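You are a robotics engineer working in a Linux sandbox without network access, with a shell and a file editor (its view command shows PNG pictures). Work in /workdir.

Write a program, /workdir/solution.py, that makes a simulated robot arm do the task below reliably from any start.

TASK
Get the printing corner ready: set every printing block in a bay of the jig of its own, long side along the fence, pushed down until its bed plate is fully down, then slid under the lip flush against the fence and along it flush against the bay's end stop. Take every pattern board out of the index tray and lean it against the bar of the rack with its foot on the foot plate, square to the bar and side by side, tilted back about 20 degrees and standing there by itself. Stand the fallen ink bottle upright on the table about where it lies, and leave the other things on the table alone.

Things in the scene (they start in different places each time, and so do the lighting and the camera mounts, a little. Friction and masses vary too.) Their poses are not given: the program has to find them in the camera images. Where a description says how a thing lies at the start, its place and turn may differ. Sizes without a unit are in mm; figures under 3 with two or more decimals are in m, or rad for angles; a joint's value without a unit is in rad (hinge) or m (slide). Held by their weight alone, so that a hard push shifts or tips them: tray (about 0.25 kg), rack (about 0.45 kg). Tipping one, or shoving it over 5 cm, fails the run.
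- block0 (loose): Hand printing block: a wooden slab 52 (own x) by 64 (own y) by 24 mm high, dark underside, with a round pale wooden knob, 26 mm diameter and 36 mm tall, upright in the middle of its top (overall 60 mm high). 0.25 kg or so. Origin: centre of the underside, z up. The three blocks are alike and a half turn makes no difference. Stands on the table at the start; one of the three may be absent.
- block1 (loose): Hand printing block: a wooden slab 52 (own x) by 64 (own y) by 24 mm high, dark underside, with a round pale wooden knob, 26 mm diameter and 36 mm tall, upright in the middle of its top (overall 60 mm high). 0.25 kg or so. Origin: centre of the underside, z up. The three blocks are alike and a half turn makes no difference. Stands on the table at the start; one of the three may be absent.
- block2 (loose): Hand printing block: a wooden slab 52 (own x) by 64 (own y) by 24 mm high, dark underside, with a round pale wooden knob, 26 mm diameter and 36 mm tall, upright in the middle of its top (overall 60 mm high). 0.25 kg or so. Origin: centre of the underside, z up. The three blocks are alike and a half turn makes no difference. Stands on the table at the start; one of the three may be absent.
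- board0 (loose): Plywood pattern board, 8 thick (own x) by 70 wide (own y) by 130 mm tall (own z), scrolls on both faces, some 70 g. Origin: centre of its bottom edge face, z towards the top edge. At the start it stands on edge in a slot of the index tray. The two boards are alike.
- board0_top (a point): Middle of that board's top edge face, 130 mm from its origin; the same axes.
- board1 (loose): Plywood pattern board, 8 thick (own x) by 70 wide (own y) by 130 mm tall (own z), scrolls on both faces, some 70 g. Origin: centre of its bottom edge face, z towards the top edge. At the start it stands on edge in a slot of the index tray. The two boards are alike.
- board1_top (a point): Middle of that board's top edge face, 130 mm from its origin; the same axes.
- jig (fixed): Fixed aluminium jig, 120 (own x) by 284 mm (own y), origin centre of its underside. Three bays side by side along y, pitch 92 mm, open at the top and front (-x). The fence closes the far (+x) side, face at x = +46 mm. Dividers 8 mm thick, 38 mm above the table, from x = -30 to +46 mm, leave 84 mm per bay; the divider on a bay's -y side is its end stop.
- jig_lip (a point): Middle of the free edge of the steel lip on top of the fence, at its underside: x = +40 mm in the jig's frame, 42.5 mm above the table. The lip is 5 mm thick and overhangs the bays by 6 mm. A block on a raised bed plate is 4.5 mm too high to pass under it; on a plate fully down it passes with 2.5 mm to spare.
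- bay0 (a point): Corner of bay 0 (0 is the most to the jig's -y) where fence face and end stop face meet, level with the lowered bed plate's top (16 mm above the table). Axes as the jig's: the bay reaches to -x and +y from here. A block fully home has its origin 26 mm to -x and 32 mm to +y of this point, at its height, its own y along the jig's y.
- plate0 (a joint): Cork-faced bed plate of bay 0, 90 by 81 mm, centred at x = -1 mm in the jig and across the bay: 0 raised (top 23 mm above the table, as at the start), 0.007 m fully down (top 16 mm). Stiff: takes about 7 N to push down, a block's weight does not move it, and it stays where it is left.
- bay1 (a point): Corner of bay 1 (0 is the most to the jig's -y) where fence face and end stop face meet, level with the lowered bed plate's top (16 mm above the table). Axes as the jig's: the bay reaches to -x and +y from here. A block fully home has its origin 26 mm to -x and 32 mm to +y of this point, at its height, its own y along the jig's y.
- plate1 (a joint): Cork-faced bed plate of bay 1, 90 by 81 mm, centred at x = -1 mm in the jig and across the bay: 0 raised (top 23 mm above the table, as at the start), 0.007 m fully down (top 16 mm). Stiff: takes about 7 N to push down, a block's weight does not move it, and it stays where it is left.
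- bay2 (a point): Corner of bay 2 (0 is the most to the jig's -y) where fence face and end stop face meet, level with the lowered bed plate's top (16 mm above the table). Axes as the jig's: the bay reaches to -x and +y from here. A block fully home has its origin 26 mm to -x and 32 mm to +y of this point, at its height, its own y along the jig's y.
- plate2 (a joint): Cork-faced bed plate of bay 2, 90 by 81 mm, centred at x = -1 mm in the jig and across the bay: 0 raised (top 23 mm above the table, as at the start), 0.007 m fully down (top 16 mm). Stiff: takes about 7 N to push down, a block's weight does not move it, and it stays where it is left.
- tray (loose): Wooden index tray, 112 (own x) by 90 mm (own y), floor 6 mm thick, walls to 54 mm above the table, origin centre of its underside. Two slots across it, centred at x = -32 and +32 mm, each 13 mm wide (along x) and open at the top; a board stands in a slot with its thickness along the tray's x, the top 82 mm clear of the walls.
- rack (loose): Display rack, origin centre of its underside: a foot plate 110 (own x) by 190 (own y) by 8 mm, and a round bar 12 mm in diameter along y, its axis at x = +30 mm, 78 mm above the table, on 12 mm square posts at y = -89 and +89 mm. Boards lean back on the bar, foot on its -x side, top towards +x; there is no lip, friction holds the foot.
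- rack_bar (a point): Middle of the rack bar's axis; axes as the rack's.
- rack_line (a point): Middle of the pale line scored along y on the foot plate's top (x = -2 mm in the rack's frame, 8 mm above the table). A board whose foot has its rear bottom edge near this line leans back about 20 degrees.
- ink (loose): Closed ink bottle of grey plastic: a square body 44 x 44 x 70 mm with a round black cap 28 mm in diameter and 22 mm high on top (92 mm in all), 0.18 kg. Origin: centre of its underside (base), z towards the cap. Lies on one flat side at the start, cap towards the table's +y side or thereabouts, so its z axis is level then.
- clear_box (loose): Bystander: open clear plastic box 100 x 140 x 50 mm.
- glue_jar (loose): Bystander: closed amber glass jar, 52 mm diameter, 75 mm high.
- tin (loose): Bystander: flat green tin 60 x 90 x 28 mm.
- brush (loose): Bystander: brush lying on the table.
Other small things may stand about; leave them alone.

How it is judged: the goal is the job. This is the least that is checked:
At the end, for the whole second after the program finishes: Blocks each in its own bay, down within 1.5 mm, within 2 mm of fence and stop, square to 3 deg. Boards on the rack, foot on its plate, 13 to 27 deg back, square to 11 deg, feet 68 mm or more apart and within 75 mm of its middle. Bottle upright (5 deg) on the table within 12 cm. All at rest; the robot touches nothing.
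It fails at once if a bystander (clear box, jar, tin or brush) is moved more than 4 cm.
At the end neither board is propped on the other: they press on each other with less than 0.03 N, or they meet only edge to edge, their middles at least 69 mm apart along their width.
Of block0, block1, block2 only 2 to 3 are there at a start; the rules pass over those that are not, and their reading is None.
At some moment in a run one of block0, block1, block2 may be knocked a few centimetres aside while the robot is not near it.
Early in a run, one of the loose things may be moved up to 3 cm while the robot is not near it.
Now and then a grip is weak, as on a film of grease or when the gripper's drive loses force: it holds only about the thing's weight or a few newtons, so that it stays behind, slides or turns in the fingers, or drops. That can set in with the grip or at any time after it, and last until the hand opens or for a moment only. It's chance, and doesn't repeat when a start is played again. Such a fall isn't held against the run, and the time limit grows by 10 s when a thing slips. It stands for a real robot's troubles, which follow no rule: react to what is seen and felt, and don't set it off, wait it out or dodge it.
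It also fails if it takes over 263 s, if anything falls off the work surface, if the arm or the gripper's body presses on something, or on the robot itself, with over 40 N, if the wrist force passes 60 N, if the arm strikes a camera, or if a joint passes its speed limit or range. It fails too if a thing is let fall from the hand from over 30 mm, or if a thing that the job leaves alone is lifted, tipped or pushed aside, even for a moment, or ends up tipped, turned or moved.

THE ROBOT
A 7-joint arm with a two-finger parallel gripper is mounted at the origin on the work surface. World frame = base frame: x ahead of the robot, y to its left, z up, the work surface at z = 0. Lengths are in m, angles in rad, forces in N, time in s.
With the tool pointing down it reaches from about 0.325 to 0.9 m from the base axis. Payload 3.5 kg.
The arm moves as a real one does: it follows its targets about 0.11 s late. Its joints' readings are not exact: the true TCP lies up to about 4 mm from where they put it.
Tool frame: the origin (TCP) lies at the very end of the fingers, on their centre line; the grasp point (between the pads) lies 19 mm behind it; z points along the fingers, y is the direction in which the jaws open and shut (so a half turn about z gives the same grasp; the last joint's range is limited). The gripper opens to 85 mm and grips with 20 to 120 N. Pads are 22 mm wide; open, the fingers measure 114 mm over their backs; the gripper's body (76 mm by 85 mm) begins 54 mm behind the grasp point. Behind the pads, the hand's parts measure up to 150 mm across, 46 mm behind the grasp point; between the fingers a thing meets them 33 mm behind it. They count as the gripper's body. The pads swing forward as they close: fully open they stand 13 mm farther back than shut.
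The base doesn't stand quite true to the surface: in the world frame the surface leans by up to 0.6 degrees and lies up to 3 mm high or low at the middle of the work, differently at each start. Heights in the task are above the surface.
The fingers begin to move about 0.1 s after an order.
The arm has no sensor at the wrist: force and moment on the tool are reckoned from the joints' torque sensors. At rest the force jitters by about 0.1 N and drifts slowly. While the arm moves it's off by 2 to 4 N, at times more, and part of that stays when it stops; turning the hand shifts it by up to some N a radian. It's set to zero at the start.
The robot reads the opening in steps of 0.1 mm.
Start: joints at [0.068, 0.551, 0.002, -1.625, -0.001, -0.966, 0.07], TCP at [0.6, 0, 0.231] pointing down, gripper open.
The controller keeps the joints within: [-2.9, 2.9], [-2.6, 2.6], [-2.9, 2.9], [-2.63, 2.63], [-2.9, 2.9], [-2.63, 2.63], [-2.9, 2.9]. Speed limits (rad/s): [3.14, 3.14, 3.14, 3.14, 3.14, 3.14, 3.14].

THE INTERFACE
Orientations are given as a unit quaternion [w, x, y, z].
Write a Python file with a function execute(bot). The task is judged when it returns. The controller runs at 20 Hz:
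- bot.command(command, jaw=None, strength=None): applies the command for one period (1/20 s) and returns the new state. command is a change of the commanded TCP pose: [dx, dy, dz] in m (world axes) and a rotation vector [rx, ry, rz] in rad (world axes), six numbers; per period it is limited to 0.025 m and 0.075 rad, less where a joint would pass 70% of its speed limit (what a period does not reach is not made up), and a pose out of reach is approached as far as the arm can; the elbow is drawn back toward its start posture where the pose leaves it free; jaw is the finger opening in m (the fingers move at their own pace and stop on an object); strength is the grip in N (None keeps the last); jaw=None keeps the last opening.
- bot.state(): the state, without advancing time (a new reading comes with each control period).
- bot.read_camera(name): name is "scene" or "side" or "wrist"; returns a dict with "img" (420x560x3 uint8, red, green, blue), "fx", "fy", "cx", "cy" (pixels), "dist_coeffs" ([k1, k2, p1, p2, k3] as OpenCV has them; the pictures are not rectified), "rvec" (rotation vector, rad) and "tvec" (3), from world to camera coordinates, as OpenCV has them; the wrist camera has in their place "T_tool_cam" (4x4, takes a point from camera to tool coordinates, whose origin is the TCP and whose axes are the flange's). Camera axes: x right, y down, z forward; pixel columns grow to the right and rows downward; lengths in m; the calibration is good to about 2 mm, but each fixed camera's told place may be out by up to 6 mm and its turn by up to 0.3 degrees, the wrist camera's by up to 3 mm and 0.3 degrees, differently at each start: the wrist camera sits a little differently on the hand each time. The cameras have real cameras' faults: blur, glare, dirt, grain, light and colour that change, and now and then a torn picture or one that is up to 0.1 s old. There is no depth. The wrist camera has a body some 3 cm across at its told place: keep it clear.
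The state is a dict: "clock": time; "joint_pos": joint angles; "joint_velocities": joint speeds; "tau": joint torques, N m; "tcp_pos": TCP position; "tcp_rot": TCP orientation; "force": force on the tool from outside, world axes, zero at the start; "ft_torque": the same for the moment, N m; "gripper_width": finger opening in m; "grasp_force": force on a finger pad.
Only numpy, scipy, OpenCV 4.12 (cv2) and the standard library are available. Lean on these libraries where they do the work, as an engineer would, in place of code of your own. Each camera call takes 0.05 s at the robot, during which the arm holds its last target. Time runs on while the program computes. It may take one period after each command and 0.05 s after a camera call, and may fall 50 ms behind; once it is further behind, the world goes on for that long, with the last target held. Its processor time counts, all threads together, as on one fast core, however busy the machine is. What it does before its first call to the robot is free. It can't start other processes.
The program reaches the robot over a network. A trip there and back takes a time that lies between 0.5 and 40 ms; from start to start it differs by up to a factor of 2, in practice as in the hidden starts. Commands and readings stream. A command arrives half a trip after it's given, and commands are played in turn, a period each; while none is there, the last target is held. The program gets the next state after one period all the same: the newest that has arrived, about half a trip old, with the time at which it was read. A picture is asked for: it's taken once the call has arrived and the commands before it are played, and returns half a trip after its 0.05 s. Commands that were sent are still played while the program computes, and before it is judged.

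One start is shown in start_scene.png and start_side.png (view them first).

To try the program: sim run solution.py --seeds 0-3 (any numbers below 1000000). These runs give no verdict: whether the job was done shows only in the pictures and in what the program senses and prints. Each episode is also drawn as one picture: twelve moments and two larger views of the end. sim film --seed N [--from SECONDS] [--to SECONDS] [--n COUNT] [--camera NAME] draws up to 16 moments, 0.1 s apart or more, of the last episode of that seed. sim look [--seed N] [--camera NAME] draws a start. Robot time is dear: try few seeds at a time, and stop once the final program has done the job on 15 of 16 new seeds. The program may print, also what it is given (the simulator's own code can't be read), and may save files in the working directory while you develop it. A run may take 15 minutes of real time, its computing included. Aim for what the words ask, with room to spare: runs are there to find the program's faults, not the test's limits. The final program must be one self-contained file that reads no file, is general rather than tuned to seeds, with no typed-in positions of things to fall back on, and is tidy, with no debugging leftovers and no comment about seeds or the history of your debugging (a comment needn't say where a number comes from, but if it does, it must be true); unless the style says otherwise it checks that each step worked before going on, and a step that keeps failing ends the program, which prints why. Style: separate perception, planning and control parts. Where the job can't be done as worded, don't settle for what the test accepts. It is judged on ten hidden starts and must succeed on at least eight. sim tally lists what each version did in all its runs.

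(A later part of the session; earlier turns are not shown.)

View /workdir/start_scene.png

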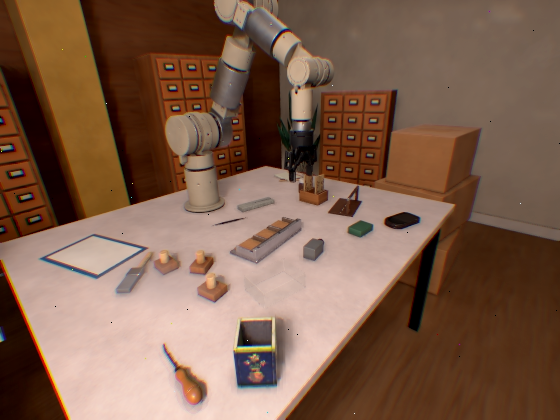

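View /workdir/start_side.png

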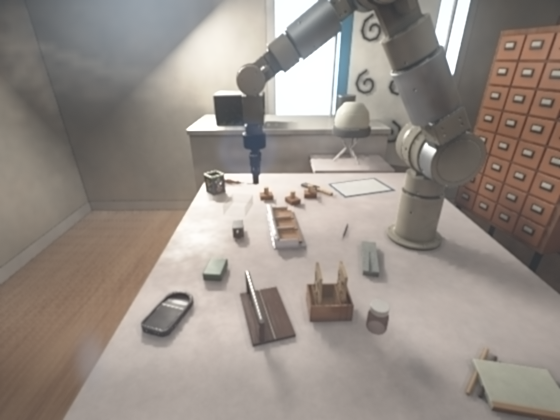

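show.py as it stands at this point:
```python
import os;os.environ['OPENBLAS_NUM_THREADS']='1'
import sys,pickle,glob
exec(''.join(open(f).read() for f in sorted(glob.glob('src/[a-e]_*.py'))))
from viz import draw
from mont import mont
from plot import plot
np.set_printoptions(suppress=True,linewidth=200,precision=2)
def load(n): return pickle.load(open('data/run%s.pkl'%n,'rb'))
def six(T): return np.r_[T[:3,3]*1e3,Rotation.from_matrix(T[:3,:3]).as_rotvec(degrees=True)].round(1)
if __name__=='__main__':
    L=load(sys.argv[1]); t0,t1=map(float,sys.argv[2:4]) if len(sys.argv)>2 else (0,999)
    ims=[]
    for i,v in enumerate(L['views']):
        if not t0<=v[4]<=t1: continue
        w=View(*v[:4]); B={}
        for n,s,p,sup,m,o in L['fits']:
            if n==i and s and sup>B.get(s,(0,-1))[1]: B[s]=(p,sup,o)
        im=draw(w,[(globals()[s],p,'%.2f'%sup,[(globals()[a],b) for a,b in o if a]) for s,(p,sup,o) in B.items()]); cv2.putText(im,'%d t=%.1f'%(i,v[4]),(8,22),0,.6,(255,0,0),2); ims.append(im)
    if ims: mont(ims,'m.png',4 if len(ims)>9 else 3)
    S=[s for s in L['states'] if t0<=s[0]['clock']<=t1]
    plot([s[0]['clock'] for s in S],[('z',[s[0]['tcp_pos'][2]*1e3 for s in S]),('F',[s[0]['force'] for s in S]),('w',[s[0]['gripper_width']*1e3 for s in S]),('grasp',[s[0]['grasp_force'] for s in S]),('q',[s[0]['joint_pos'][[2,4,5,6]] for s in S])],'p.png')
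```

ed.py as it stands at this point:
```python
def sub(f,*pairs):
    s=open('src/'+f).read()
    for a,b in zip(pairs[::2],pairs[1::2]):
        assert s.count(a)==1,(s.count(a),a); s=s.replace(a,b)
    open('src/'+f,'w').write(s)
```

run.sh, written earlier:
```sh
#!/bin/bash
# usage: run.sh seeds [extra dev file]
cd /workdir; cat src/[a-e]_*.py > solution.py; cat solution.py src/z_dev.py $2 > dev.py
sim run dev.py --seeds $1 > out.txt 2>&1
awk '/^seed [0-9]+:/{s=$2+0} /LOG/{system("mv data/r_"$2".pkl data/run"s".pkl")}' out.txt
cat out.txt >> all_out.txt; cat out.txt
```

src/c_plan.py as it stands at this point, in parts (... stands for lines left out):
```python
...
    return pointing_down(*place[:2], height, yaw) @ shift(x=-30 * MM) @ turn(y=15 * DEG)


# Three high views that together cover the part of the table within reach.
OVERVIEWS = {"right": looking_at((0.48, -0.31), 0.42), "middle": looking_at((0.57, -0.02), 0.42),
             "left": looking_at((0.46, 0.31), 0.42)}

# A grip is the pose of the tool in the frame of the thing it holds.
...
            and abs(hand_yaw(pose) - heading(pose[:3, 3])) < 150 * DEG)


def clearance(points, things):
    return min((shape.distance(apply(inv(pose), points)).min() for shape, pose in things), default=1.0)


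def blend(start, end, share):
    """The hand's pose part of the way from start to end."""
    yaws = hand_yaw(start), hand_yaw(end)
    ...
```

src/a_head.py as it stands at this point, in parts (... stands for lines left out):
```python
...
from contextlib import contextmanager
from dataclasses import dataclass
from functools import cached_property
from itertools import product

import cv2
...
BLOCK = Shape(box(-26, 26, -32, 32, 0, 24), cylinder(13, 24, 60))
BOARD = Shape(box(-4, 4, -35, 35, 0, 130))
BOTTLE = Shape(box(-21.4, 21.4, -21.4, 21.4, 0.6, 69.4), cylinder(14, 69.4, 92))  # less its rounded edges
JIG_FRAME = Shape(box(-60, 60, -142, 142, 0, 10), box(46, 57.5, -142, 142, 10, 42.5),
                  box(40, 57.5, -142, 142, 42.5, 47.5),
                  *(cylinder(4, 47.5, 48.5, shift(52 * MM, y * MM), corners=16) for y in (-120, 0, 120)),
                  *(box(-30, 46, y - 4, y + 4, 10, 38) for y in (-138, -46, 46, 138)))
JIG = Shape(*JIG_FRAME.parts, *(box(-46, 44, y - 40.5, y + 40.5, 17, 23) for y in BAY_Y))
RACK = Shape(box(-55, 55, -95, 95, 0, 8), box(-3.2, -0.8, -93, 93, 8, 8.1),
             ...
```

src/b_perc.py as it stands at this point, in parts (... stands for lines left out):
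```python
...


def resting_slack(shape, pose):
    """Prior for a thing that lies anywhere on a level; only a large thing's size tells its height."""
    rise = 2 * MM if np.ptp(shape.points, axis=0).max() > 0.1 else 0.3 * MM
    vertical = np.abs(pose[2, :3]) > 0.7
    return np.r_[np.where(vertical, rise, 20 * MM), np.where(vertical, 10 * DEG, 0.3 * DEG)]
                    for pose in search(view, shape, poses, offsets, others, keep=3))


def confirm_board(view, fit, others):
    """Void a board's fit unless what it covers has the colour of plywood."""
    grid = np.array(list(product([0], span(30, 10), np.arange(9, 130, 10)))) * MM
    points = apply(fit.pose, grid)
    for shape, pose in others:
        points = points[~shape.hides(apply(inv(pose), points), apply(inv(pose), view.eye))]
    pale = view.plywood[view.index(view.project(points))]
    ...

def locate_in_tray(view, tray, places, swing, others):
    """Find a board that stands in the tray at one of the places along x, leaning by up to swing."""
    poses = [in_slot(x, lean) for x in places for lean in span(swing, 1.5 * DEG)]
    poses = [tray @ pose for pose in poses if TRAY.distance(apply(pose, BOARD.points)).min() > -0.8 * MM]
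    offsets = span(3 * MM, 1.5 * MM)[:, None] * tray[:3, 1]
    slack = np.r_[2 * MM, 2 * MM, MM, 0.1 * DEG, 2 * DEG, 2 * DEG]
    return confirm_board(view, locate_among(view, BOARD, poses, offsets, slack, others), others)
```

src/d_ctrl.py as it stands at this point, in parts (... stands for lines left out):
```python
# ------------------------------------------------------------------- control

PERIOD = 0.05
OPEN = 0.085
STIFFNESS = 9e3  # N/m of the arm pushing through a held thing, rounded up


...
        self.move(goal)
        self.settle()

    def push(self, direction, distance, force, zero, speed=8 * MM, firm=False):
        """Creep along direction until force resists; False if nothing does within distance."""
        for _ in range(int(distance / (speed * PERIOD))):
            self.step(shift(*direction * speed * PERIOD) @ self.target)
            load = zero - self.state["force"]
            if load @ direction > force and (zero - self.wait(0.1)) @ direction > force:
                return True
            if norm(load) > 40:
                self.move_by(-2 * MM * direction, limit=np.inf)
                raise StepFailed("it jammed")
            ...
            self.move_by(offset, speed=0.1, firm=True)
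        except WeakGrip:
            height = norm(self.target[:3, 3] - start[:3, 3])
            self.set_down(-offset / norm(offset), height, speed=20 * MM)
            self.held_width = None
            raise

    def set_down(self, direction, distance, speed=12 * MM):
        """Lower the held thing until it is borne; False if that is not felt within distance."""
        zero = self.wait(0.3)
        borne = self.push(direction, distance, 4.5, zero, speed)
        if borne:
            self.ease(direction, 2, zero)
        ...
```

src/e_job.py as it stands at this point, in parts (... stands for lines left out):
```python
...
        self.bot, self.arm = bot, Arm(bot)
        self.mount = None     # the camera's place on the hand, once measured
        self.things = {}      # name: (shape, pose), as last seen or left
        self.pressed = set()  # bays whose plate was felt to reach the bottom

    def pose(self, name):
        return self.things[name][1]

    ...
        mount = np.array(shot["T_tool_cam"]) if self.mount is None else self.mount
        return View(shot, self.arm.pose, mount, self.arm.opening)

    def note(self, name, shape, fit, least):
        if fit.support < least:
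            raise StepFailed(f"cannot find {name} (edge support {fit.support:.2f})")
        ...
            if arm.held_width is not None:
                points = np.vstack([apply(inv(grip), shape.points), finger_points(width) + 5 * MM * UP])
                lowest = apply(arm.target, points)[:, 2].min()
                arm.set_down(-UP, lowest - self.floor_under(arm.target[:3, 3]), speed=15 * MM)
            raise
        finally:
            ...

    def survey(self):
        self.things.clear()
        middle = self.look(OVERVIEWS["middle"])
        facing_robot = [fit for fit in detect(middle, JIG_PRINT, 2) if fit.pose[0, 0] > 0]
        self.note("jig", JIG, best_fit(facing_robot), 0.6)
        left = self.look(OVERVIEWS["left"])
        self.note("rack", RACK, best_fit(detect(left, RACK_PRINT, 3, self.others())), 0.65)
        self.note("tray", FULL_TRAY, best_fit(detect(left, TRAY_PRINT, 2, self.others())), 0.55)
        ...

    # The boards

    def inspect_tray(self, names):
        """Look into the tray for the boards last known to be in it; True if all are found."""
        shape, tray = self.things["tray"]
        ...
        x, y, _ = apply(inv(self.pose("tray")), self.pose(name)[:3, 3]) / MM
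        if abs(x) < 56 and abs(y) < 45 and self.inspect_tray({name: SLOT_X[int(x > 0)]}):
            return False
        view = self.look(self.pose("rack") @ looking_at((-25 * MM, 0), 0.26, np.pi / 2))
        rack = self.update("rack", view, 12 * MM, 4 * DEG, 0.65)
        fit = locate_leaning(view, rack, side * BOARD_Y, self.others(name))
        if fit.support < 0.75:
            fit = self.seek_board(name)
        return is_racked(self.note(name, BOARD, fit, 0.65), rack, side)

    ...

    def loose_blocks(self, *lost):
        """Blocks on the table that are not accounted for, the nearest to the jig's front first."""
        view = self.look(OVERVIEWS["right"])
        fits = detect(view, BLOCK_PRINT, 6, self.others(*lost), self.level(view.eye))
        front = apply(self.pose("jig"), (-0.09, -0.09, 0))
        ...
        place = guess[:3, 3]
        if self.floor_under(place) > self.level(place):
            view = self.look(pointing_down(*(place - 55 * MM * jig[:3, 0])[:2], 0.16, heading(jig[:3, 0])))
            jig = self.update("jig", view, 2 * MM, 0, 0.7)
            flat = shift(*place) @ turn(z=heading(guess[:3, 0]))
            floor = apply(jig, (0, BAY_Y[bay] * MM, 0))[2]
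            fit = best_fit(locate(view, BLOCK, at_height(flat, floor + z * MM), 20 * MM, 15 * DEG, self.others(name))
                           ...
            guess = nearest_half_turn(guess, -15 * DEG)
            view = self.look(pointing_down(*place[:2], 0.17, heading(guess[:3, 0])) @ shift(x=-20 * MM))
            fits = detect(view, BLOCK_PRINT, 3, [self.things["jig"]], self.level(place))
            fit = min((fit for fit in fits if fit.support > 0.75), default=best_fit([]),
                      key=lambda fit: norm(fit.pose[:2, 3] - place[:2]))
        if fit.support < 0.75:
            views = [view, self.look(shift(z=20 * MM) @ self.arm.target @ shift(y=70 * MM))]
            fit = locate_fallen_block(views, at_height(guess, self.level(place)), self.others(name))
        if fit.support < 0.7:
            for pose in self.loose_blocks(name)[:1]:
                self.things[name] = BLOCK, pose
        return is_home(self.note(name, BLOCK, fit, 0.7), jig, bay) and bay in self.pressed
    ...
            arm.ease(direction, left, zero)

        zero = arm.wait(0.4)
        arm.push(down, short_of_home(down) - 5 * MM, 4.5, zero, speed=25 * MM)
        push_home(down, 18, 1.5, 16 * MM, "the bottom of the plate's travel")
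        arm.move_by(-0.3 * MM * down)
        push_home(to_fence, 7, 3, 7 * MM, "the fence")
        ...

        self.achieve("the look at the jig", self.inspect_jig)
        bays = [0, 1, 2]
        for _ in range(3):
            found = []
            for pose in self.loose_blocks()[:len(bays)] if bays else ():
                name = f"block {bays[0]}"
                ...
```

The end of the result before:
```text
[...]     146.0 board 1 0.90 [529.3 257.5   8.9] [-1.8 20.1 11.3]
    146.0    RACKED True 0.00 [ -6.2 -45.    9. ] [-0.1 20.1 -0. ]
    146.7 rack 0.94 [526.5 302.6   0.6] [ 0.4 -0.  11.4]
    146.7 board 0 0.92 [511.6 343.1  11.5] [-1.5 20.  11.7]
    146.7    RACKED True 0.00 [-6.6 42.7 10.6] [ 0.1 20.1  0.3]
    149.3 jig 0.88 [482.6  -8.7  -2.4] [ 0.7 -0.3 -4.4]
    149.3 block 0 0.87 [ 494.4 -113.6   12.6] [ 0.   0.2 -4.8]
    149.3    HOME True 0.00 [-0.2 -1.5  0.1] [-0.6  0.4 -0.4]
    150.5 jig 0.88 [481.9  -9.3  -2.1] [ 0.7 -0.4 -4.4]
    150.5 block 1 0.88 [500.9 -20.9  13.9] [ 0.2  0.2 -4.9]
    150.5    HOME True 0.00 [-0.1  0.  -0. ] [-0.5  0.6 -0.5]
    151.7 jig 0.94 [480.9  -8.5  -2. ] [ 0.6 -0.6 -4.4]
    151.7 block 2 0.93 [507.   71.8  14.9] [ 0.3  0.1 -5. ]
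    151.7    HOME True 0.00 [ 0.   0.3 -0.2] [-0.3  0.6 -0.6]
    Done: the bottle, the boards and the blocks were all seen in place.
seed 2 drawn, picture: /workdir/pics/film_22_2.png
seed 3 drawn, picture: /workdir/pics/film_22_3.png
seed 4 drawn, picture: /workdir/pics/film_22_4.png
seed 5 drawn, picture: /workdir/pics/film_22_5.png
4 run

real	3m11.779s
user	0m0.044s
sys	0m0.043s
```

```bash
cd /workdir; cat > t7.py <<'E'
from show import *
ims=[]
for seed,t0,t1 in ((2,50,57),(3,73,86),(5,127,139)):
    S=[s for s in load(seed)['states'] if t0<=s[0]['clock']<=t1]; ref=S[-30][1]
    plot([s[0]['clock'] for s in S],[('cmd',[np.clip((s[1]-ref)*1e3,-14,14) for s in S]),('F',[s[0]['force'] for s in S])],'p.png');ims.append(cv2.imread('p.png'))
cv2.imwrite('p.png',np.vstack(ims))
S=load(2)['states'];print([(round(s[0]['clock'],2),s[0]['force'].round()) for s in S if norm(s[0]['force'])>28])
def jig(base=10,fx=57.5,sy=120):
    return Shape(box(-60, 60, -142, 142, 0, base), box(46, fx, -142, 142, base, 42.5),box(40, fx, -142, 142, 42.5, 47.5),*(cylinder(4, 47.5, 48.5, shift(52 * MM, y * MM), corners=16) for y in (-sy, 0, sy)),*(box(-30, 46, y - 4, y + 4, base, 38) for y in (-138, -46, 46, 138)), *(box(-46, 44, y - 40.5, y + 40.5, 17, 23) for y in BAY_Y))
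D=[]
for seed in (2,3,4,5):
    L=load(seed); n,_,p,*_=max([f for f in L['fits'] if f[1]=='JIG' and f[0]>3],key=lambda f:f[3]); D.append((View(*L['views'][n][:4]),p))
for a in [(6,),(8,),(10,),(12,),(10,58),(10,57),(10,57.5,122),(10,57.5,118)]:
    F=[refine([v],jig(*a),p,2*resting_slack(JIG,p)) for v,p in D];print(a,np.round([f.support for f in F],3),[six(f.pose)[[2,4]] for f in F])
L=load(3);n=len(L['views'])-2
mont([draw(D[1][0],[(JIG,D[1][1],'')],3)[:800],draw(View(*L['views'][n][:4]),[(globals()[s],max([f for f in L['fits'] if f[0]==n and f[1]==s],key=lambda f:f[3])[2],'') for s in ('JIG_FRAME','BLOCK')],3)[:800]],'m.png',1)
E
python3 t7.py
```

View /workdir/p.png

View /workdir/m.png

```text
[(55.11, array([-6., -0., 37.])), (55.16, array([-7.,  0., 44.])), (55.21, array([-7., -0., 46.])), (55.26, array([-7.,  0., 46.])), (55.31, array([-7.,  0., 46.]))]
(6,) [0.94 0.95 0.94 0.94] [array([-0.1,  0.1]), array([ 0.5, -0.5]), array([2.1, 0.2]), array([-1. , -0.3])]
(8,) [0.94 0.95 0.94 0.94] [array([-0.4, -0.2]), array([ 0.3, -0.6]), array([2. , 0.1]), array([-1.2, -0.4])]
(10,) [0.93 0.95 0.94 0.93] [array([-0.5, -0.2]), array([-0. , -0.8]), array([ 1.7, -0.1]), array([-1.4, -0.6])]
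(12,) [0.84 0.94 0.93 0.92] [array([-0.4, -0.1]), array([-0.2, -0.9]), array([ 1.7, -0.2]), array([-1.6, -0.7])]
(10, 58) [0.93 0.95 0.95 0.93] [array([-0.5, -0.2]), array([-0.2, -0.8]), array([ 1.6, -0. ]), array([-1.6, -0.4])]
(10, 57) [0.94 0.95 0.94 0.94] [array([-0.5, -0.4]), array([ 0.2, -0.9]), array([ 2. , -0.3]), array([-1.1, -0.3])]
(10, 57.5, 122) [0.92 0.94 0.92 0.91] [array([-0.7, -0.2]), array([-0.2, -0.8]), array([ 1.6, -0.1]), array([-1.6, -0.5])]
(10, 57.5, 118) [0.91 0.92 0.91 0.9 ] [array([-0.6, -0.2]), array([-0.1, -0.8]), array([ 1.7, -0.1]), array([-1.5, -0.6])]
```

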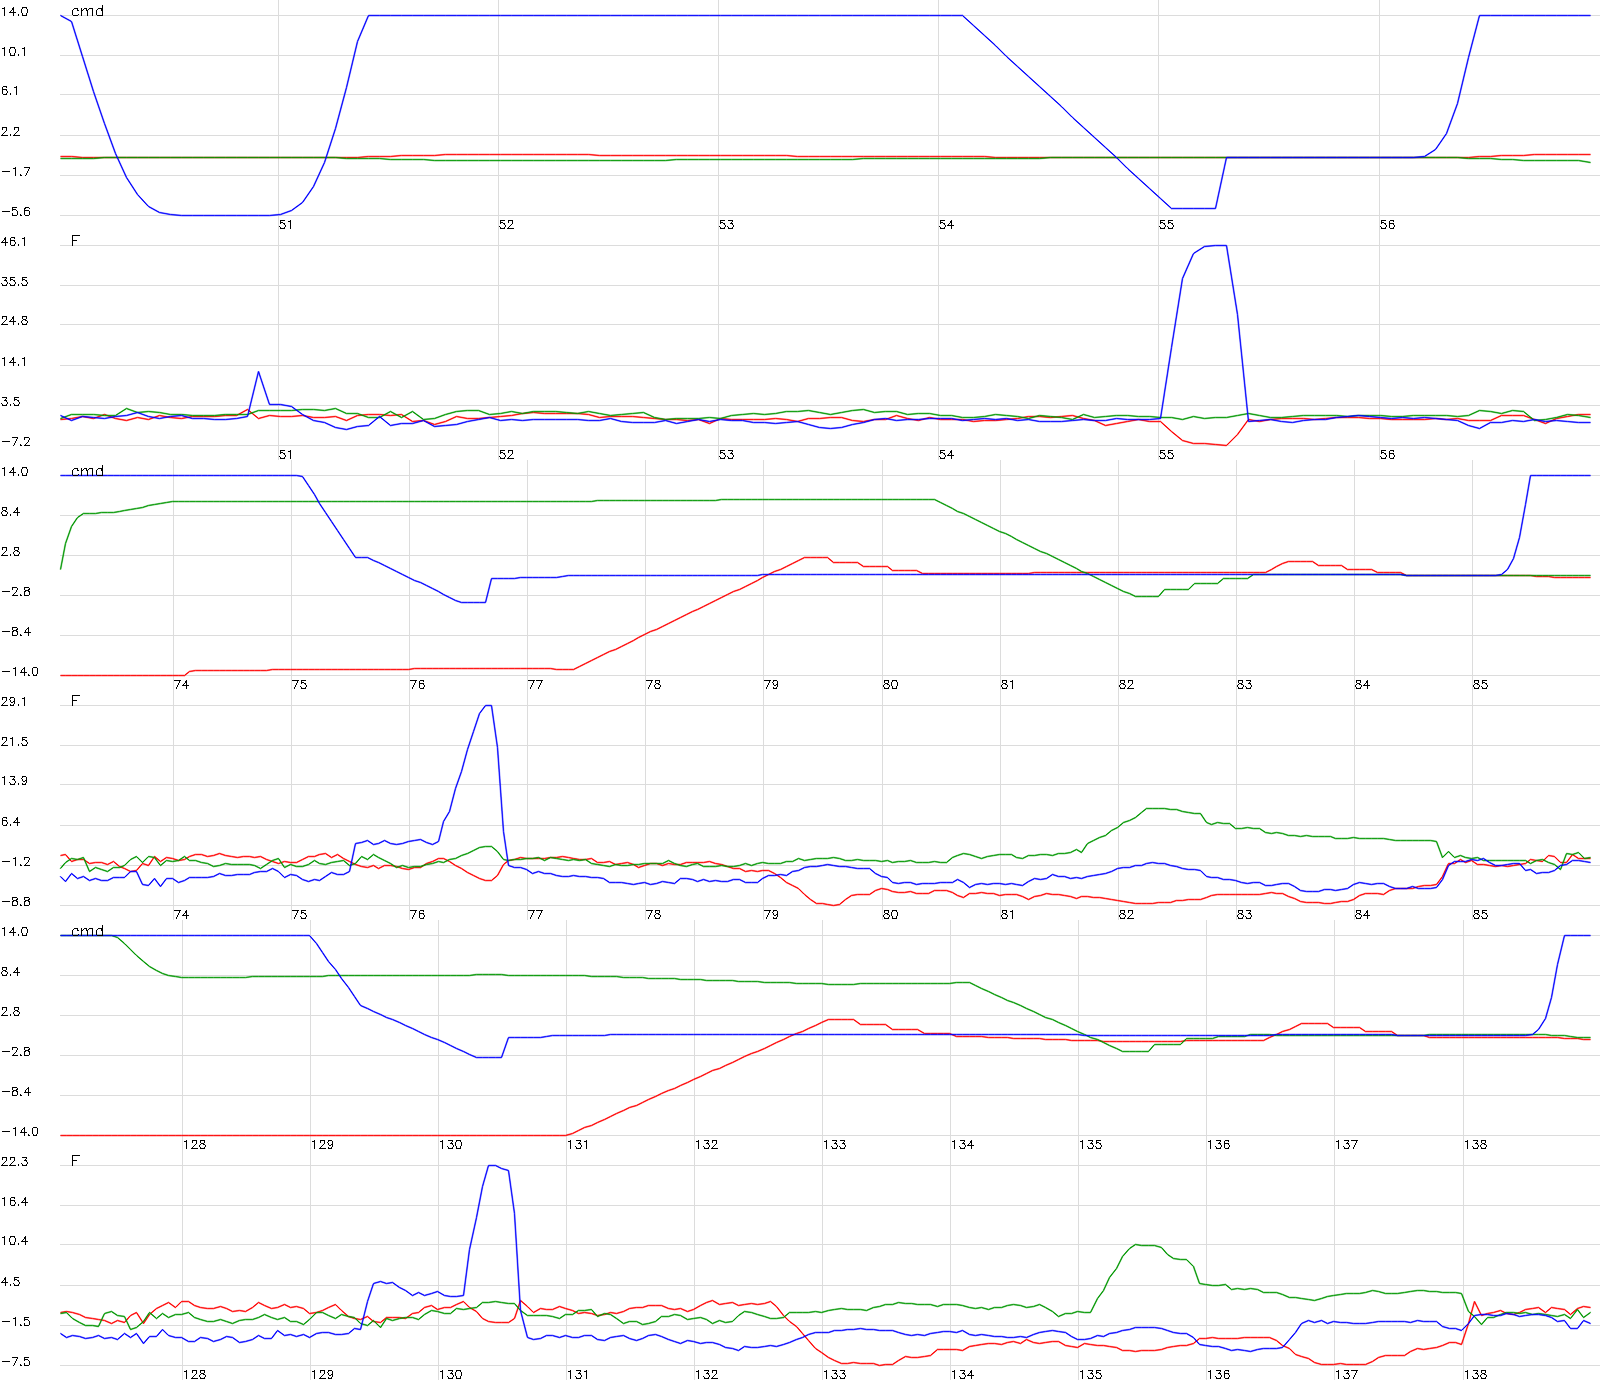

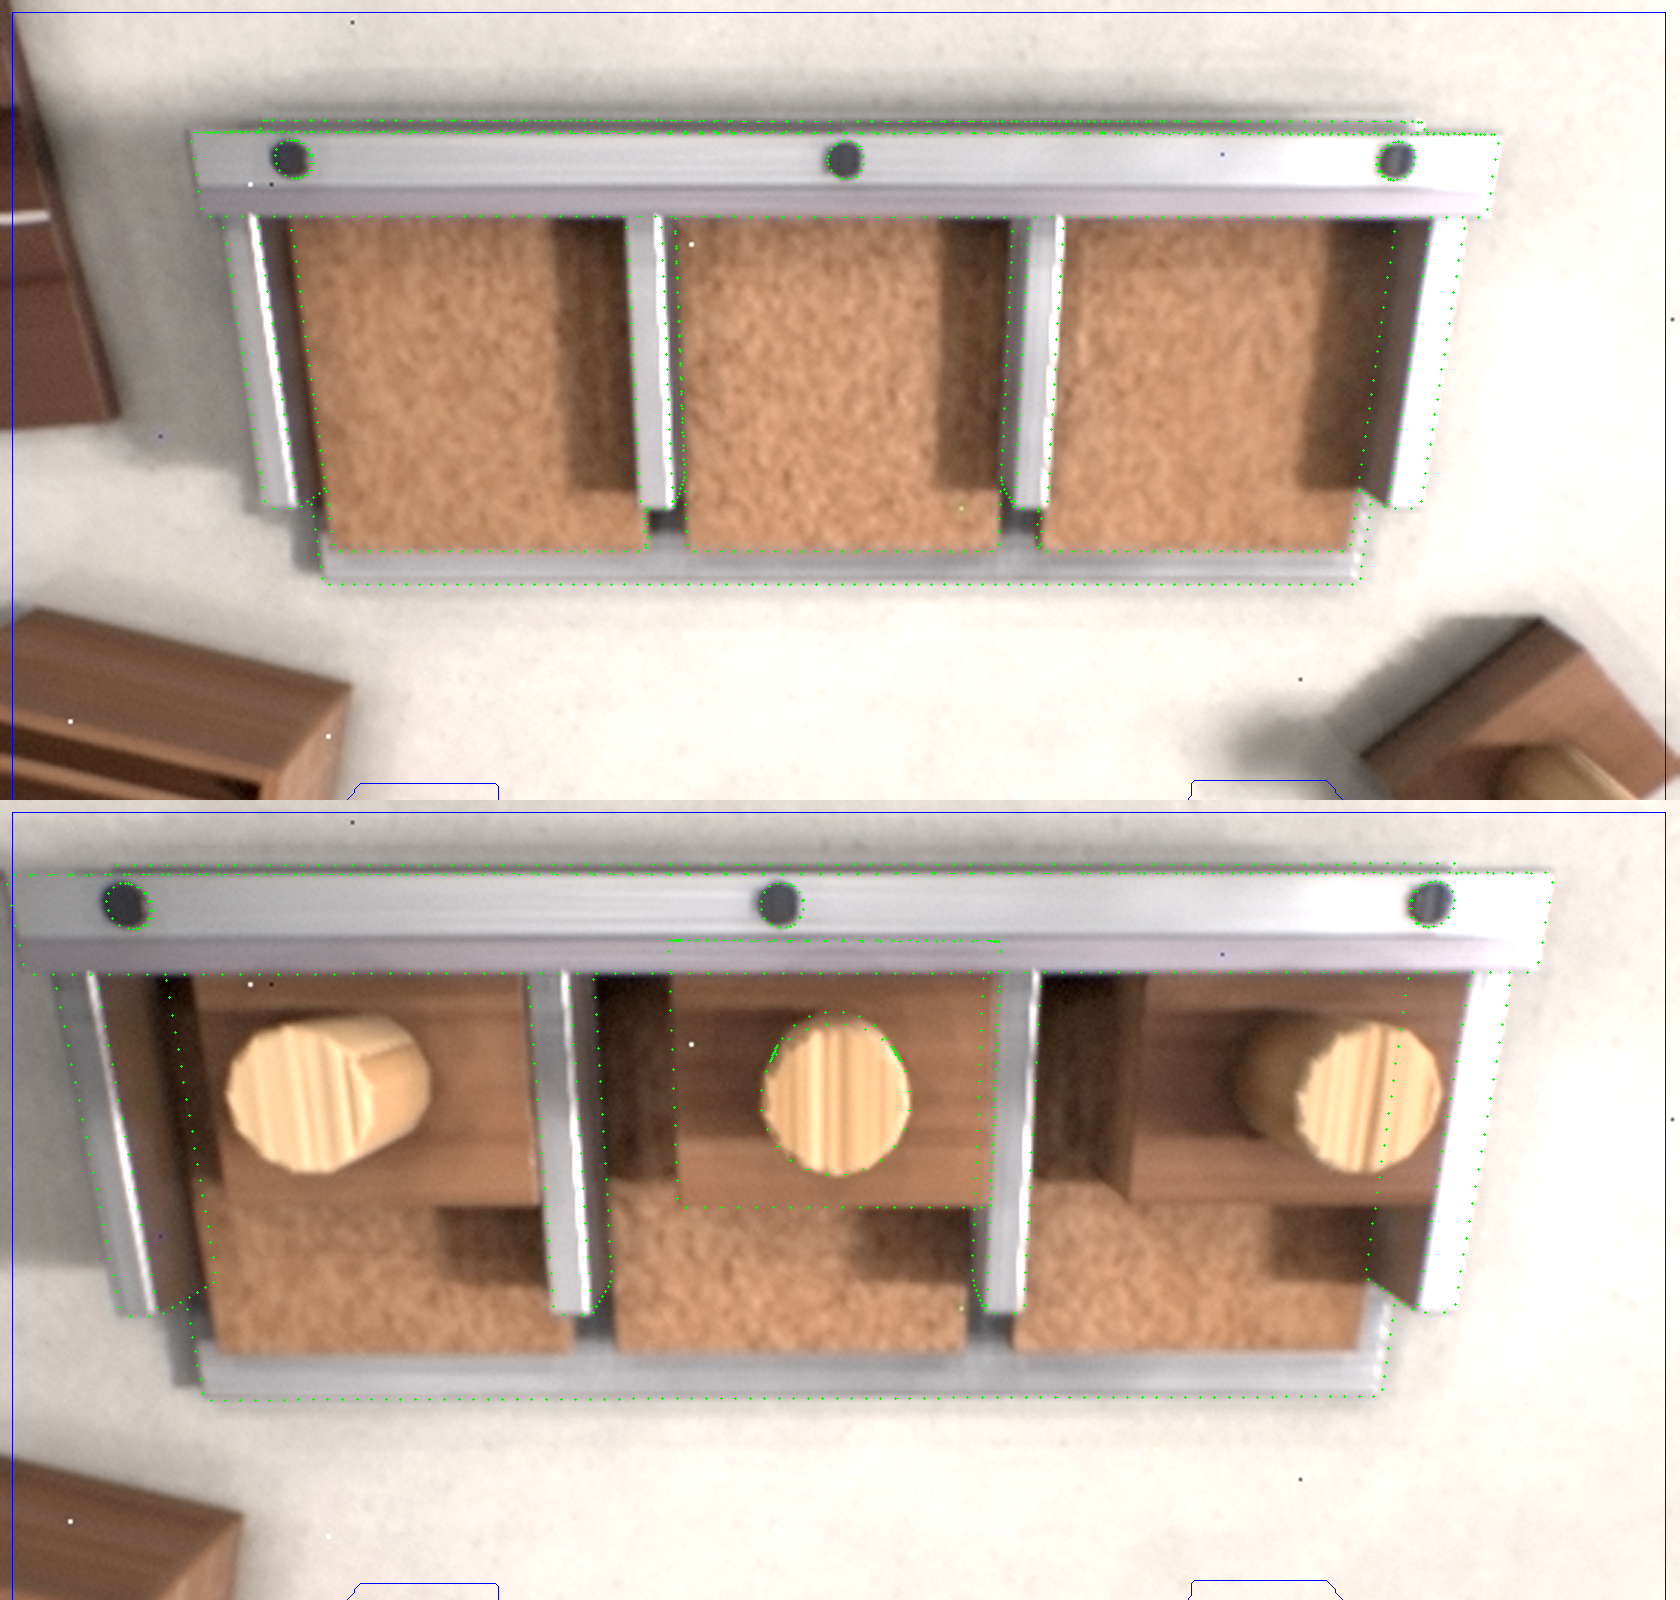

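```bash
cd /workdir; python3 - <<'E'
from ed import sub
cl='''def clearance(points, things):
    return min((shape.distance(apply(inv(pose), points)).min() for shape, pose in things), default=1.0)


'''
sub('c_plan.py',cl,'',
'''# Three high views that together cover the part of the table within reach.
OVERVIEWS = {"right": looking_at((0.48, -0.31), 0.42), "middle": looking_at((0.57, -0.02), 0.42),
             "left": looking_at((0.46, 0.31), 0.42)}''','''# High views that together cover the part of the table within reach.
OVERVIEWS = {"left": looking_at((0.46, 0.31), 0.42), "middle": looking_at((0.57, -0.02), 0.42),
             "right": looking_at((0.49, -0.31), 0.42)}
# Shifts of the view for repeated looks, to get past glare, dirt and the fingers.
GLANCES = [shift(), shift(-0.08, -0.09), shift(0.05, 0.04), shift(-0.06, 0.08)]''')
sub('a_head.py','BAY_Y = (',cl+'BAY_Y = (','142, 0, 10), box(46, 57.5, -142, 142, 10,','142, 0, 8), box(46, 57.5, -142, 142, 8,','y + 4, 10, 38','y + 4, 8, 38','40.5, 17, 23','40.5, 15, 23','import product','import cycle, product')
sub('b_perc.py','''only a large thing's size tells its height."""
    rise = 2 * MM if np.ptp(shape.points, axis=0).max() > 0.1 else 0.3 * MM''','''the bottle's soft outline tells no height."""
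    rise = 0.3 * MM if shape is BOTTLE else 1.5 * MM''',
'''    poses = [in_slot(x, lean) for x in places for lean in span(swing, 1.5 * DEG)]
    poses = [tray @ pose for pose in poses if TRAY.distance(apply(pose, BOARD.points)).min() > -0.8 * MM]
''','''    poses = [tray @ in_slot(x, lean) for x in places for lean in span(swing, 1.5 * DEG)]
    poses = [pose for pose in poses if clearance(apply(pose, BOARD_CORE), others) > 3 * MM]
''',
'''    grid = np.array(list(product([0], span(30, 10), np.arange(9, 130, 10)))) * MM
    points = apply(fit.pose, grid)
''','''    points = apply(fit.pose, BOARD_CORE)
    if clearance(points, others) < -MM:
        return best_fit([])
''','unless what it covers has the colour of plywood','unless it is in free space and covers the colour of plywood',
'def confirm_board','BOARD_CORE = np.array(list(product([0], span(30, 10), np.arange(5, 130, 4)))) * MM\n\n\ndef confirm_board')
sub('d_ctrl.py','speed=8 * MM, firm','speed=7 * MM, firm',
'''            if load @ direction > force and (zero - self.wait(0.1)) @ direction > force:
                return True
''','''            if load @ direction > force:
                # The arm lags its target: take back what it has not yet travelled.
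                self.step(shift(*-direction * speed * LAG) @ self.target)
                if load @ direction > force + 4 or (zero - self.wait(0.1)) @ direction > 0.75 * force:
                    return True
''',
'''        for _ in range(int(distance / (speed * PERIOD))):
''','''        start = self.target[:3, 3]
        while (self.target[:3, 3] - start) @ direction < distance:
''',
'OPEN = 0.085','LAG = 0.1\nOPEN = 0.085','STIFFNESS = 9e3  # N/m of the arm pushing through a held thing, rounded up','STIFFNESS = 10e3  # N/m, roughly, of the arm pushing down through a held thing',
'height, speed=20 * MM)','height)','distance, speed=12 * MM):','distance):','4.5, zero, speed)','4.5, zero, speed=12 * MM)')
sub('e_job.py',', speed=15 * MM)',')','4.5, zero, speed=25 * MM','4.5, zero, speed=14 * MM','down, 18, 1.5','down, 17, 2',
'''            jig = self.update("jig", view, 2 * MM, 0, 0.7)
''','''            frame = locate(view, JIG_FRAME, jig, 2 * MM, 0, self.others("jig"))
            jig = frame.pose if frame.support > 0.7 else jig
''',
'''        middle = self.look(OVERVIEWS["middle"])''','''        middle = self.overview("middle")''','self.look(OVERVIEWS["left"])','self.overview("left")','self.look(OVERVIEWS["right"])','self.overview("right")',
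'''    def note(self''','''    def overview(self, part):
        return self.look(next(self.glances[part]) @ OVERVIEWS[part])

    def note(self''',
'''reach the bottom
''','''reach the bottom
        self.glances = {part: cycle(GLANCES) for part in OVERVIEWS}
''','for _ in range(3):\n            found','for _ in range(2):\n            found',
'if fit.support > 0.75), default','if fit.support > 0.7), default','''        if fit.support < 0.75:
            views = [view,''','''        if fit.support < 0.7:
            views = [view,''')
s=open('src/e_job.py').read()
a=s.index('    def inspect_tray');b=s.index('        view = self.look(self.pose("rack") @ looking_at')
s=s[:a]+'''    def find_in_slots(self, names):
        """Look for boards in their own slots of the tray; True if all are there."""
        shape, tray = self.things["tray"]
        view = self.look(looking_at(tray[:3, 3], 0.2, heading(tray[:3, 1])))
        tray = self.note("tray", shape, locate(view, shape, tray, 36 * MM, 20 * DEG, self.others("tray")), 0.5)
        others = [(TRAY, tray), *self.others("tray", *names)]
        fits = [locate_in_tray(view, tray, SLOTS[name] * MM + span(2 * MM, MM), 6 * DEG, others) for name in names]
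        if min(fit.support for fit in fits) < 0.65:
            return False
        self.things["tray"] = TRAY, tray
        self.things.update({name: (BOARD, fit.pose) for name, fit in zip(names, fits)})
        return True

    def inspect_board(self, name, side):
        if name not in self.things:
            if not self.find_in_slots(SLOTS):
                raise StepFailed("cannot find the boards in the tray")
            return False
        x, y, _ = apply(inv(self.pose("tray")), self.pose(name)[:3, 3]) / MM
        if abs(x - SLOTS[name]) < 12 and abs(y) < 15 and self.find_in_slots([name]):
            return False
'''+s[b:]
s=s.replace('TRIES = 6\n','TRIES = 6\nSLOTS = {f"board {i}": x for i, x in enumerate(SLOT_X)}\n')
open('src/e_job.py','w').write(s)
E
cat > src/z_fault.py <<'E'
import random
_F=dict(n={},t=None,open=0,name=None)
_hold=Job.holding
def _h(self,name,*a):
    k=_F['n'][name]=_F['n'].get(name,0)+1
    rng=dict(bottle=(1.6,3.0),board=(2.0,4.2),block=(2.0,4.5))[name.split()[0]]
    _F['t']=self.arm.state['clock']+random.uniform(*rng) if k==1 and name in ('bottle','board 0','board 1','block 0') else None
    return _hold(self,name,*a)
Job.holding=_h
def _fault(job,jaw):
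    a=job.arm
    if _F['t'] and a.held_width and a.state['clock']>_F['t']: _F.update(t=None,open=6,w=a.held_width+.004); print('%.1f INJECT'%a.state['clock'])
    if _F['open']>0: _F['open']-=1; return max(jaw,_F['w'])
    return jaw
E
time ./run.sh 6-8 src/z_fault.py | cut -c1-110
```

```text
seed 6: ran (78.78 s, 17.15 s of it while the program computed)
  peaks (forces smoothed over 0.04 s; joint_speed as a share of its limit): {'wrist_N': 10.46, 'joint_speed': 
  printed:
    LOG 26ef74
      1.7 jig 0.85 [457.1  73.8   3.4] [ 0.1 -0.1 -2.6]
      4.3 rack 0.78 [629.1 271.5   1.9] [-0.   0.1  9.3]
      4.3 tray 0.83 [448.5 413.    2.3] [ 0.   0.3 26.6]
      4.3 bottle 0.90 [704.2 -46.9  22. ] [-59.6  75.   59.7]
     13.1 rack 0.93 [629.5 270.9   5.1] [0.2 0.4 9.6]
     15.2 bottle 0.74 [702.6 -46.5  24.9] [-58.5  75.6  58.1]
           plan bottle 0.0126 [-60.   0. 180.]
    21.6 INJECT
           set_down True 0.9 of 26.0 WEAK
     27.6 bottle 0.93 [719.8  21.6   3.1] [ -0.3   0.2 -13.4]
     30.8 tray 0.90 [450.1 410.8   5.7] [-0.1  0.2 26.5]
     30.8    in tray 0.95 [-32.5  -2.2   5.2] [ 0.   0.1 -0.1]
     30.8    in tray 0.93 [34.4  0.2  5.3] [-0.  -1.  -0.1]
           plan board -0.0585 
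    36.6 INJECT
    37 s, board 1: it slipped out of the fingers
     39.9 rack 0.82 [628.2 269.4   6.6] [0.1 0.6 8.6]
     42.7    in tray 0.00 [-586.  -166.9   -8. ] [  0.1  -0.2 -26.5]
     42.7 board 1 0.00 [0. 0. 0.] [0. 0. 0.]
    43 s, board 1: cannot find board 1 (edge support 0.00)
     45.9 rack 0.80 [629.8 269.2   5.2] [0.1 0.6 9.6]
     49.0    in tray 0.00 [-586.  -166.9   -8. ] [  0.1  -0.2 -26.5]
     49.0 board 1 0.00 [0. 0. 0.] [0. 0. 0.]
    49 s, board 1: cannot find board 1 (edge support 0.00)
     52.5 rack 0.83 [628.4 269.8   6.2] [0.  0.6 8.6]
     55.6    in tray 0.00 [-586.  -166.9   -8. ] [  0.1  -0.2 -26.5]
     55.6 board 1 0.48 [666.8 238.6 180.5] [-14.7 170.1   9.9]
    56 s, board 1: cannot find board 1 (edge support 0.48)
     59.2 rack 0.82 [628.7 269.9   6.7] [0.  0.7 8.7]
     62.3    in tray 0.00 [-586.  -166.9   -8. ] [  0.1  -0.2 -26.5]
     62.3 board 1 0.27 [682.6 259.4 215.7] [  34.  -161.1   15.1]
    62 s, board 1: cannot find board 1 (edge support 0.27)
     65.7 rack 0.82 [628.8 269.9   6.5] [-0.   0.6  8.8]
     68.8    in tray 0.00 [-586.  -166.9   -8. ] [  0.1  -0.2 -26.5]
     68.8 board 1 0.00 [0. 0. 0.] [0. 0. 0.]
    69 s, board 1: cannot find board 1 (edge support 0.00)
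     72.3 rack 0.84 [628.4 269.5   6.3] [0.  1.1 9.6]
     75.4    in tray 0.00 [-586.  -166.9   -8. ] [  0.1  -0.2 -26.5]
     75.4 board 1 0.51 [ 690.3  355.6 -249.8] [ 78.6 -61.8  73.2]
    75 s, board 1: cannot find board 1 (edge support 0.51)
    Stopped: board 1 keeps failing: cannot find board 1 (edge support 0.51).
seed 7: ran (139.62 s, 18.89 s of it while the program computed)
  peaks (forces smoothed over 0.04 s; joint_speed as a share of its limit): {'wrist_N': 13.48, 'joint_speed': 
  printed:
    LOG 8f0e35
      1.7 jig 0.87 [584.9 -85.7   1.5] [ 0.1 -0.  -5.1]
      4.2 rack 0.95 [579.9 325.8   2.2] [0.1 0.  3.7]
      4.2 tray 0.82 [412.5 311.3   1.2] [  0.   -0.1 164. ]
      4.2 bottle 0.95 [699.9 -64.2  22. ] [-62.   73.7  61.9]
     13.0 rack 0.97 [581.1 324.2   4.8] [ 0.4 -0.3  3.9]
     15.3 bottle 0.72 [698.8 -65.2  23.8] [-61.8  73.7  61.9]
           plan bottle 0.0041 [-60.   0. 180.]
    21.1 INJECT
           set_down True 0.7 of 12.6 WEAK
    23 s, the bottle: the grip went weak
     27.0 bottle 0.88 [699.4 -56.4   1.8] [ -0.1   0.  -12.8]
     30.1 tray 0.87 [415.4 309.9   4.4] [  0.1  -0.2 -15.9]
     30.1    in tray 0.91 [-35.4  -2.7   5.6] [ 0.   1.4 -0.1]
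     30.1    in tray 0.98 [31.6 -0.7  4.5] [0.  0.3 0.1]
           plan board -0.0691 
    35.0 INJECT
    35 s, board 1: it slipped out of the fingers
     38.2 rack 0.88 [581.6 323.7   4.8] [ 0.4 -0.3  3.9]
     41.4 tray 0.88 [413.6 308.8   3.7] [ -0.   -0.4 -14.9]
     41.4    in tray 0.00 [-320.6 -404.5   -1.2] [ 0.   0.4 14.9]
     41.4 board 1 0.98 [611.9 346.6  20.7] [  1.9 -90.6   2.8]
     41.4    RACKED False 0.00 [31.8 20.9 15.5] [ -1.5 -90.3   0. ]
           plan board -4.9393 
           set_down False 33.6 of 33.0 
     69.5 tray 0.84 [413.5 309.    3.5] [ -0.   -0.5 -14.9]
     69.5    in tray 0.00 [-320.3 -404.8   -0.2] [ 0.   0.5 14.9]
     69.5 board 1 0.97 [570.3 401.6  14.8] [122.6  -0.4 122.3]
     69.5    RACKED False 0.00 [-6.  78.6  9.5] [120.9  -4.  119.7]
           plan board -4.3451 
           set_down False 33.6 of 33.0 
     95.9 tray 0.85 [413.7 308.8   3.4] [ -0.   -0.7 -14.7]
     95.9    in tray 0.00 [-321.6 -403.9    0.9] [ 0.   0.7 14.7]
     95.9 board 1 0.98 [564.  399.6  13.6] [121.7  -3.6 122.1]
     95.9    RACKED False 0.00 [-12.4  76.9   8.4] [119.9  -7.2 119.5]
           plan board -4.3524 
           set_down False 33.6 of 33.0 
    122.1 tray 0.85 [413.9 308.8   3.3] [ -0.   -0.9 -14.7]
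    122.1    in tray 0.00 [-321.9 -403.8    2.4] [ 0.   0.9 14.7]
    122.1 board 1 0.44 [586.4 375.2 331.5] [ 121.1 -122.1   11.3]
    122 s, board 1: cannot find board 1 (edge support 0.44)
    129.2 tray 0.88 [414.4 308.9   3.1] [ -0.   -1.  -14.6]
    129.2    in tray 0.00 [-323.4 -403.2    3.2] [ 0.   1.  14.6]
    129.2 board 1 0.40 [599.9 388.5 206.6] [  6.2 -24.9  85. ]
    129 s, board 1: cannot find board 1 (edge support 0.40)
    135.9 tray 0.83 [414.  308.7   3.1] [ -0.   -1.1 -14.8]
    135.9    in tray 0.00 [-321.6 -404.1    4.1] [ 0.   1.1 14.8]
    135.9 board 1 0.41 [599.  388.5 204.7] [  6.8 -24.7  84.9]
    136 s, board 1: cannot find board 1 (edge support 0.41)
    Stopped: board 1 keeps failing: cannot find board 1 (edge support 0.41).
seed 8: ran (149.23 s, 7.78 s of it while the program computed)
  peaks (forces smoothed over 0.04 s; joint_speed as a share of its limit): {'wrist_N': 22.26, 'joint_speed': 
  printed:
    LOG da85ec
      1.7 jig 0.92 [496.5  -3.7   0.9] [0.  0.1 4.3]
      4.2 rack 0.95 [546.8 295.5  -0.6] [-0.  -0.1  9.8]
      4.2 tray 0.82 [337. 311.   0.] [ 0.  -0.1 -3.2]
      4.2 bottle 0.94 [687.2 -60.5  21.9] [-60.2  74.8  60.1]
     12.9 rack 0.97 [548.7 294.4   0.2] [-0.   0.1  9.7]
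     15.1 bottle 0.67 [688.9 -61.   22.8] [-61.9  73.7  61.9]
           plan bottle 0.0126 [-60.   0. 180.]
    20.9 INJECT
           set_down True 0.8 of 13.3 WEAK
    23 s, the bottle: the grip went weak
     26.6 bottle 0.88 [695.7 -20.8   0.8] [-0.4  0.2 -9.9]
     29.6 tray 0.87 [338.9 309.    1.6] [ 0.1  0.1 -3.5]
     29.6    in tray 0.95 [-33.2  -0.4   5.1] [0.  0.5 0.1]
     29.6    in tray 0.93 [31.6 -1.6  5. ] [0.  0.3 0. ]
           plan board -0.0460 
    35.3 INJECT
     36.1 rack 0.88 [549.1 293.6  -0.5] [-0.   0.   9.8]
           set_down True 0.1 of 42.2 WEAK
    38 s, board 1: the hand met something on its way
     41.1 rack 0.97 [549.  293.9  -0.1] [-0.1  0.2  9.8]
     41.1 board 1 0.94 [562.8 256.    8.8] [-1.1 10.2  9.8]
     41.1    RACKED False 0.00 [  7.1 -39.7   8.9] [-0.2 10.1 -0. ]
           plan board -0.0000 
     47.2 rack 0.97 [548.9 293.6  -0.6] [-0.1  0.   9.8]
           set_down True 23.4 of 33.0 
     54.2 rack 0.97 [549.  293.8  -0.2] [-0.2  0.2  9.8]
     54.2 board 1 0.96 [550.2 249.3   9.9] [-2.1 20.4  9.5]
     54.2    RACKED True 0.00 [ -6.4 -44.1   9.9] [-0.2 20.2 -0.1]
     55.9 tray 0.89 [339.2 309.2   1.8] [ 0.1  0.  -3.4]
     55.9    in tray 0.97 [-32.6  -0.7   5. ] [-0.   0.2  0. ]
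           plan board -0.0455 
    61.9 INJECT
           set_down True 26.1 of 57.9 WEAK
    63 s, board 0: the grip went weak
     65.4 tray 0.85 [339.8 309.    1.8] [ 0.1 -0.1 -3.4]
     65.4    in tray 0.95 [-33.8   2.1   5.4] [-0.   0.5  0.2]
           plan board -0.0452 
     71.9 rack 0.92 [548.1 293.3  -0.4] [-0.2  0.1  9.8]
           set_down True 23.8 of 33.0 
     79.5 rack 0.93 [549.2 293.6  -0. ] [-0.2  0.2  9.7]
     79.5 board 0 0.98 [537.  334.5  10.7] [-1.8 19.3  9.7]
     79.5    RACKED True 0.00 [-5.2 42.4 10.8] [-0.  19.1  0.1]
     82.0 jig 0.94 [497.9  -5.5   1.6] [-0.1  0.   4.3]
     86.0 block 0 0.96 [ 313.1 -299.7   -0.1] [  0.2   0.  163.3]
    91.2 INJECT
    92 s, block 0: it slipped out of the fingers
     95.0 block 0 0.89 [503.8 -98.4  21.8] [-0.1  0.2  3.8]
     95.0    HOME False 0.00 [-21.9   9.5   3.7] [-0.2  0.2 -0.5]
    108.8    felt home 0.00 [1.2 0.2 1.7] [ 0.2  0.2 -0. ]
    111.9 block 0 0.92 [ 525.9 -106.    16.4] [0.  0.2 3.6]
    111.9    HOME True 0.00 [-0.   0.2 -1.8] [-0.   0.3 -0.7]
    113.7 block 1 0.98 [ 476.2 -320.    -1.1] [ -0.   -0.1 172.2]
    132.0    felt home 0.00 [-0.9  0.8 -2.8] [ 0.2  0.3 -0.1]
    135.2 block 1 0.92 [518.5 -13.8  16.3] [-0.1  0.3  3.8]
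    135.2    HOME True 0.00 [-0.   0.3 -1.3] [ 0.2  0.4 -0.5]
    140.8 bottle 0.92 [696.  -21.1   1.6] [ -0.4   0.1 -10. ]
    143.4 rack 0.96 [549.2 293.9  -0. ] [-0.1  0.2  9.7]
    143.4 board 1 0.96 [550.3 249.5   9.9] [-2.2 20.4  9.4]
    143.4    RACKED True 0.00 [ -6.5 -44.    9.8] [-0.3 20.3 -0.2]
    144.2 rack 0.97 [549.3 293.7  -0.1] [-0.2  0.2  9.7]
    144.2 board 0 0.95 [537.1 334.7  10.5] [-1.8 19.3  9.8]
    144.2    RACKED True 0.00 [-5.2 42.4 10.7] [ 0.1 19.1  0.2]
    146.5 block 0 0.90 [ 526.2 -106.2   16.5] [-0.   0.3  3.9]
    146.5    HOME True 0.00 [-0.1  0.1 -1.8] [-0.   0.4 -0.5]
    147.8 block 1 0.92 [518.8 -13.7  16.2] [-0.   0.3  3.8]
    147.8    HOME True 0.00 [-0.1  0.3 -1.5] [ 0.2  0.3 -0.5]
    Done: the bottle, the boards and the blocks were all seen in place.
seed 6 drawn, picture: /workdir/pics/film_25_6.png
seed 7 drawn, picture: /workdir/pics/film_25_7.png
seed 8 drawn, picture: /workdir/pics/film_25_8.png
3 run

real	3m4.390s
user	0m0.059s
sys	0m0.021s
```

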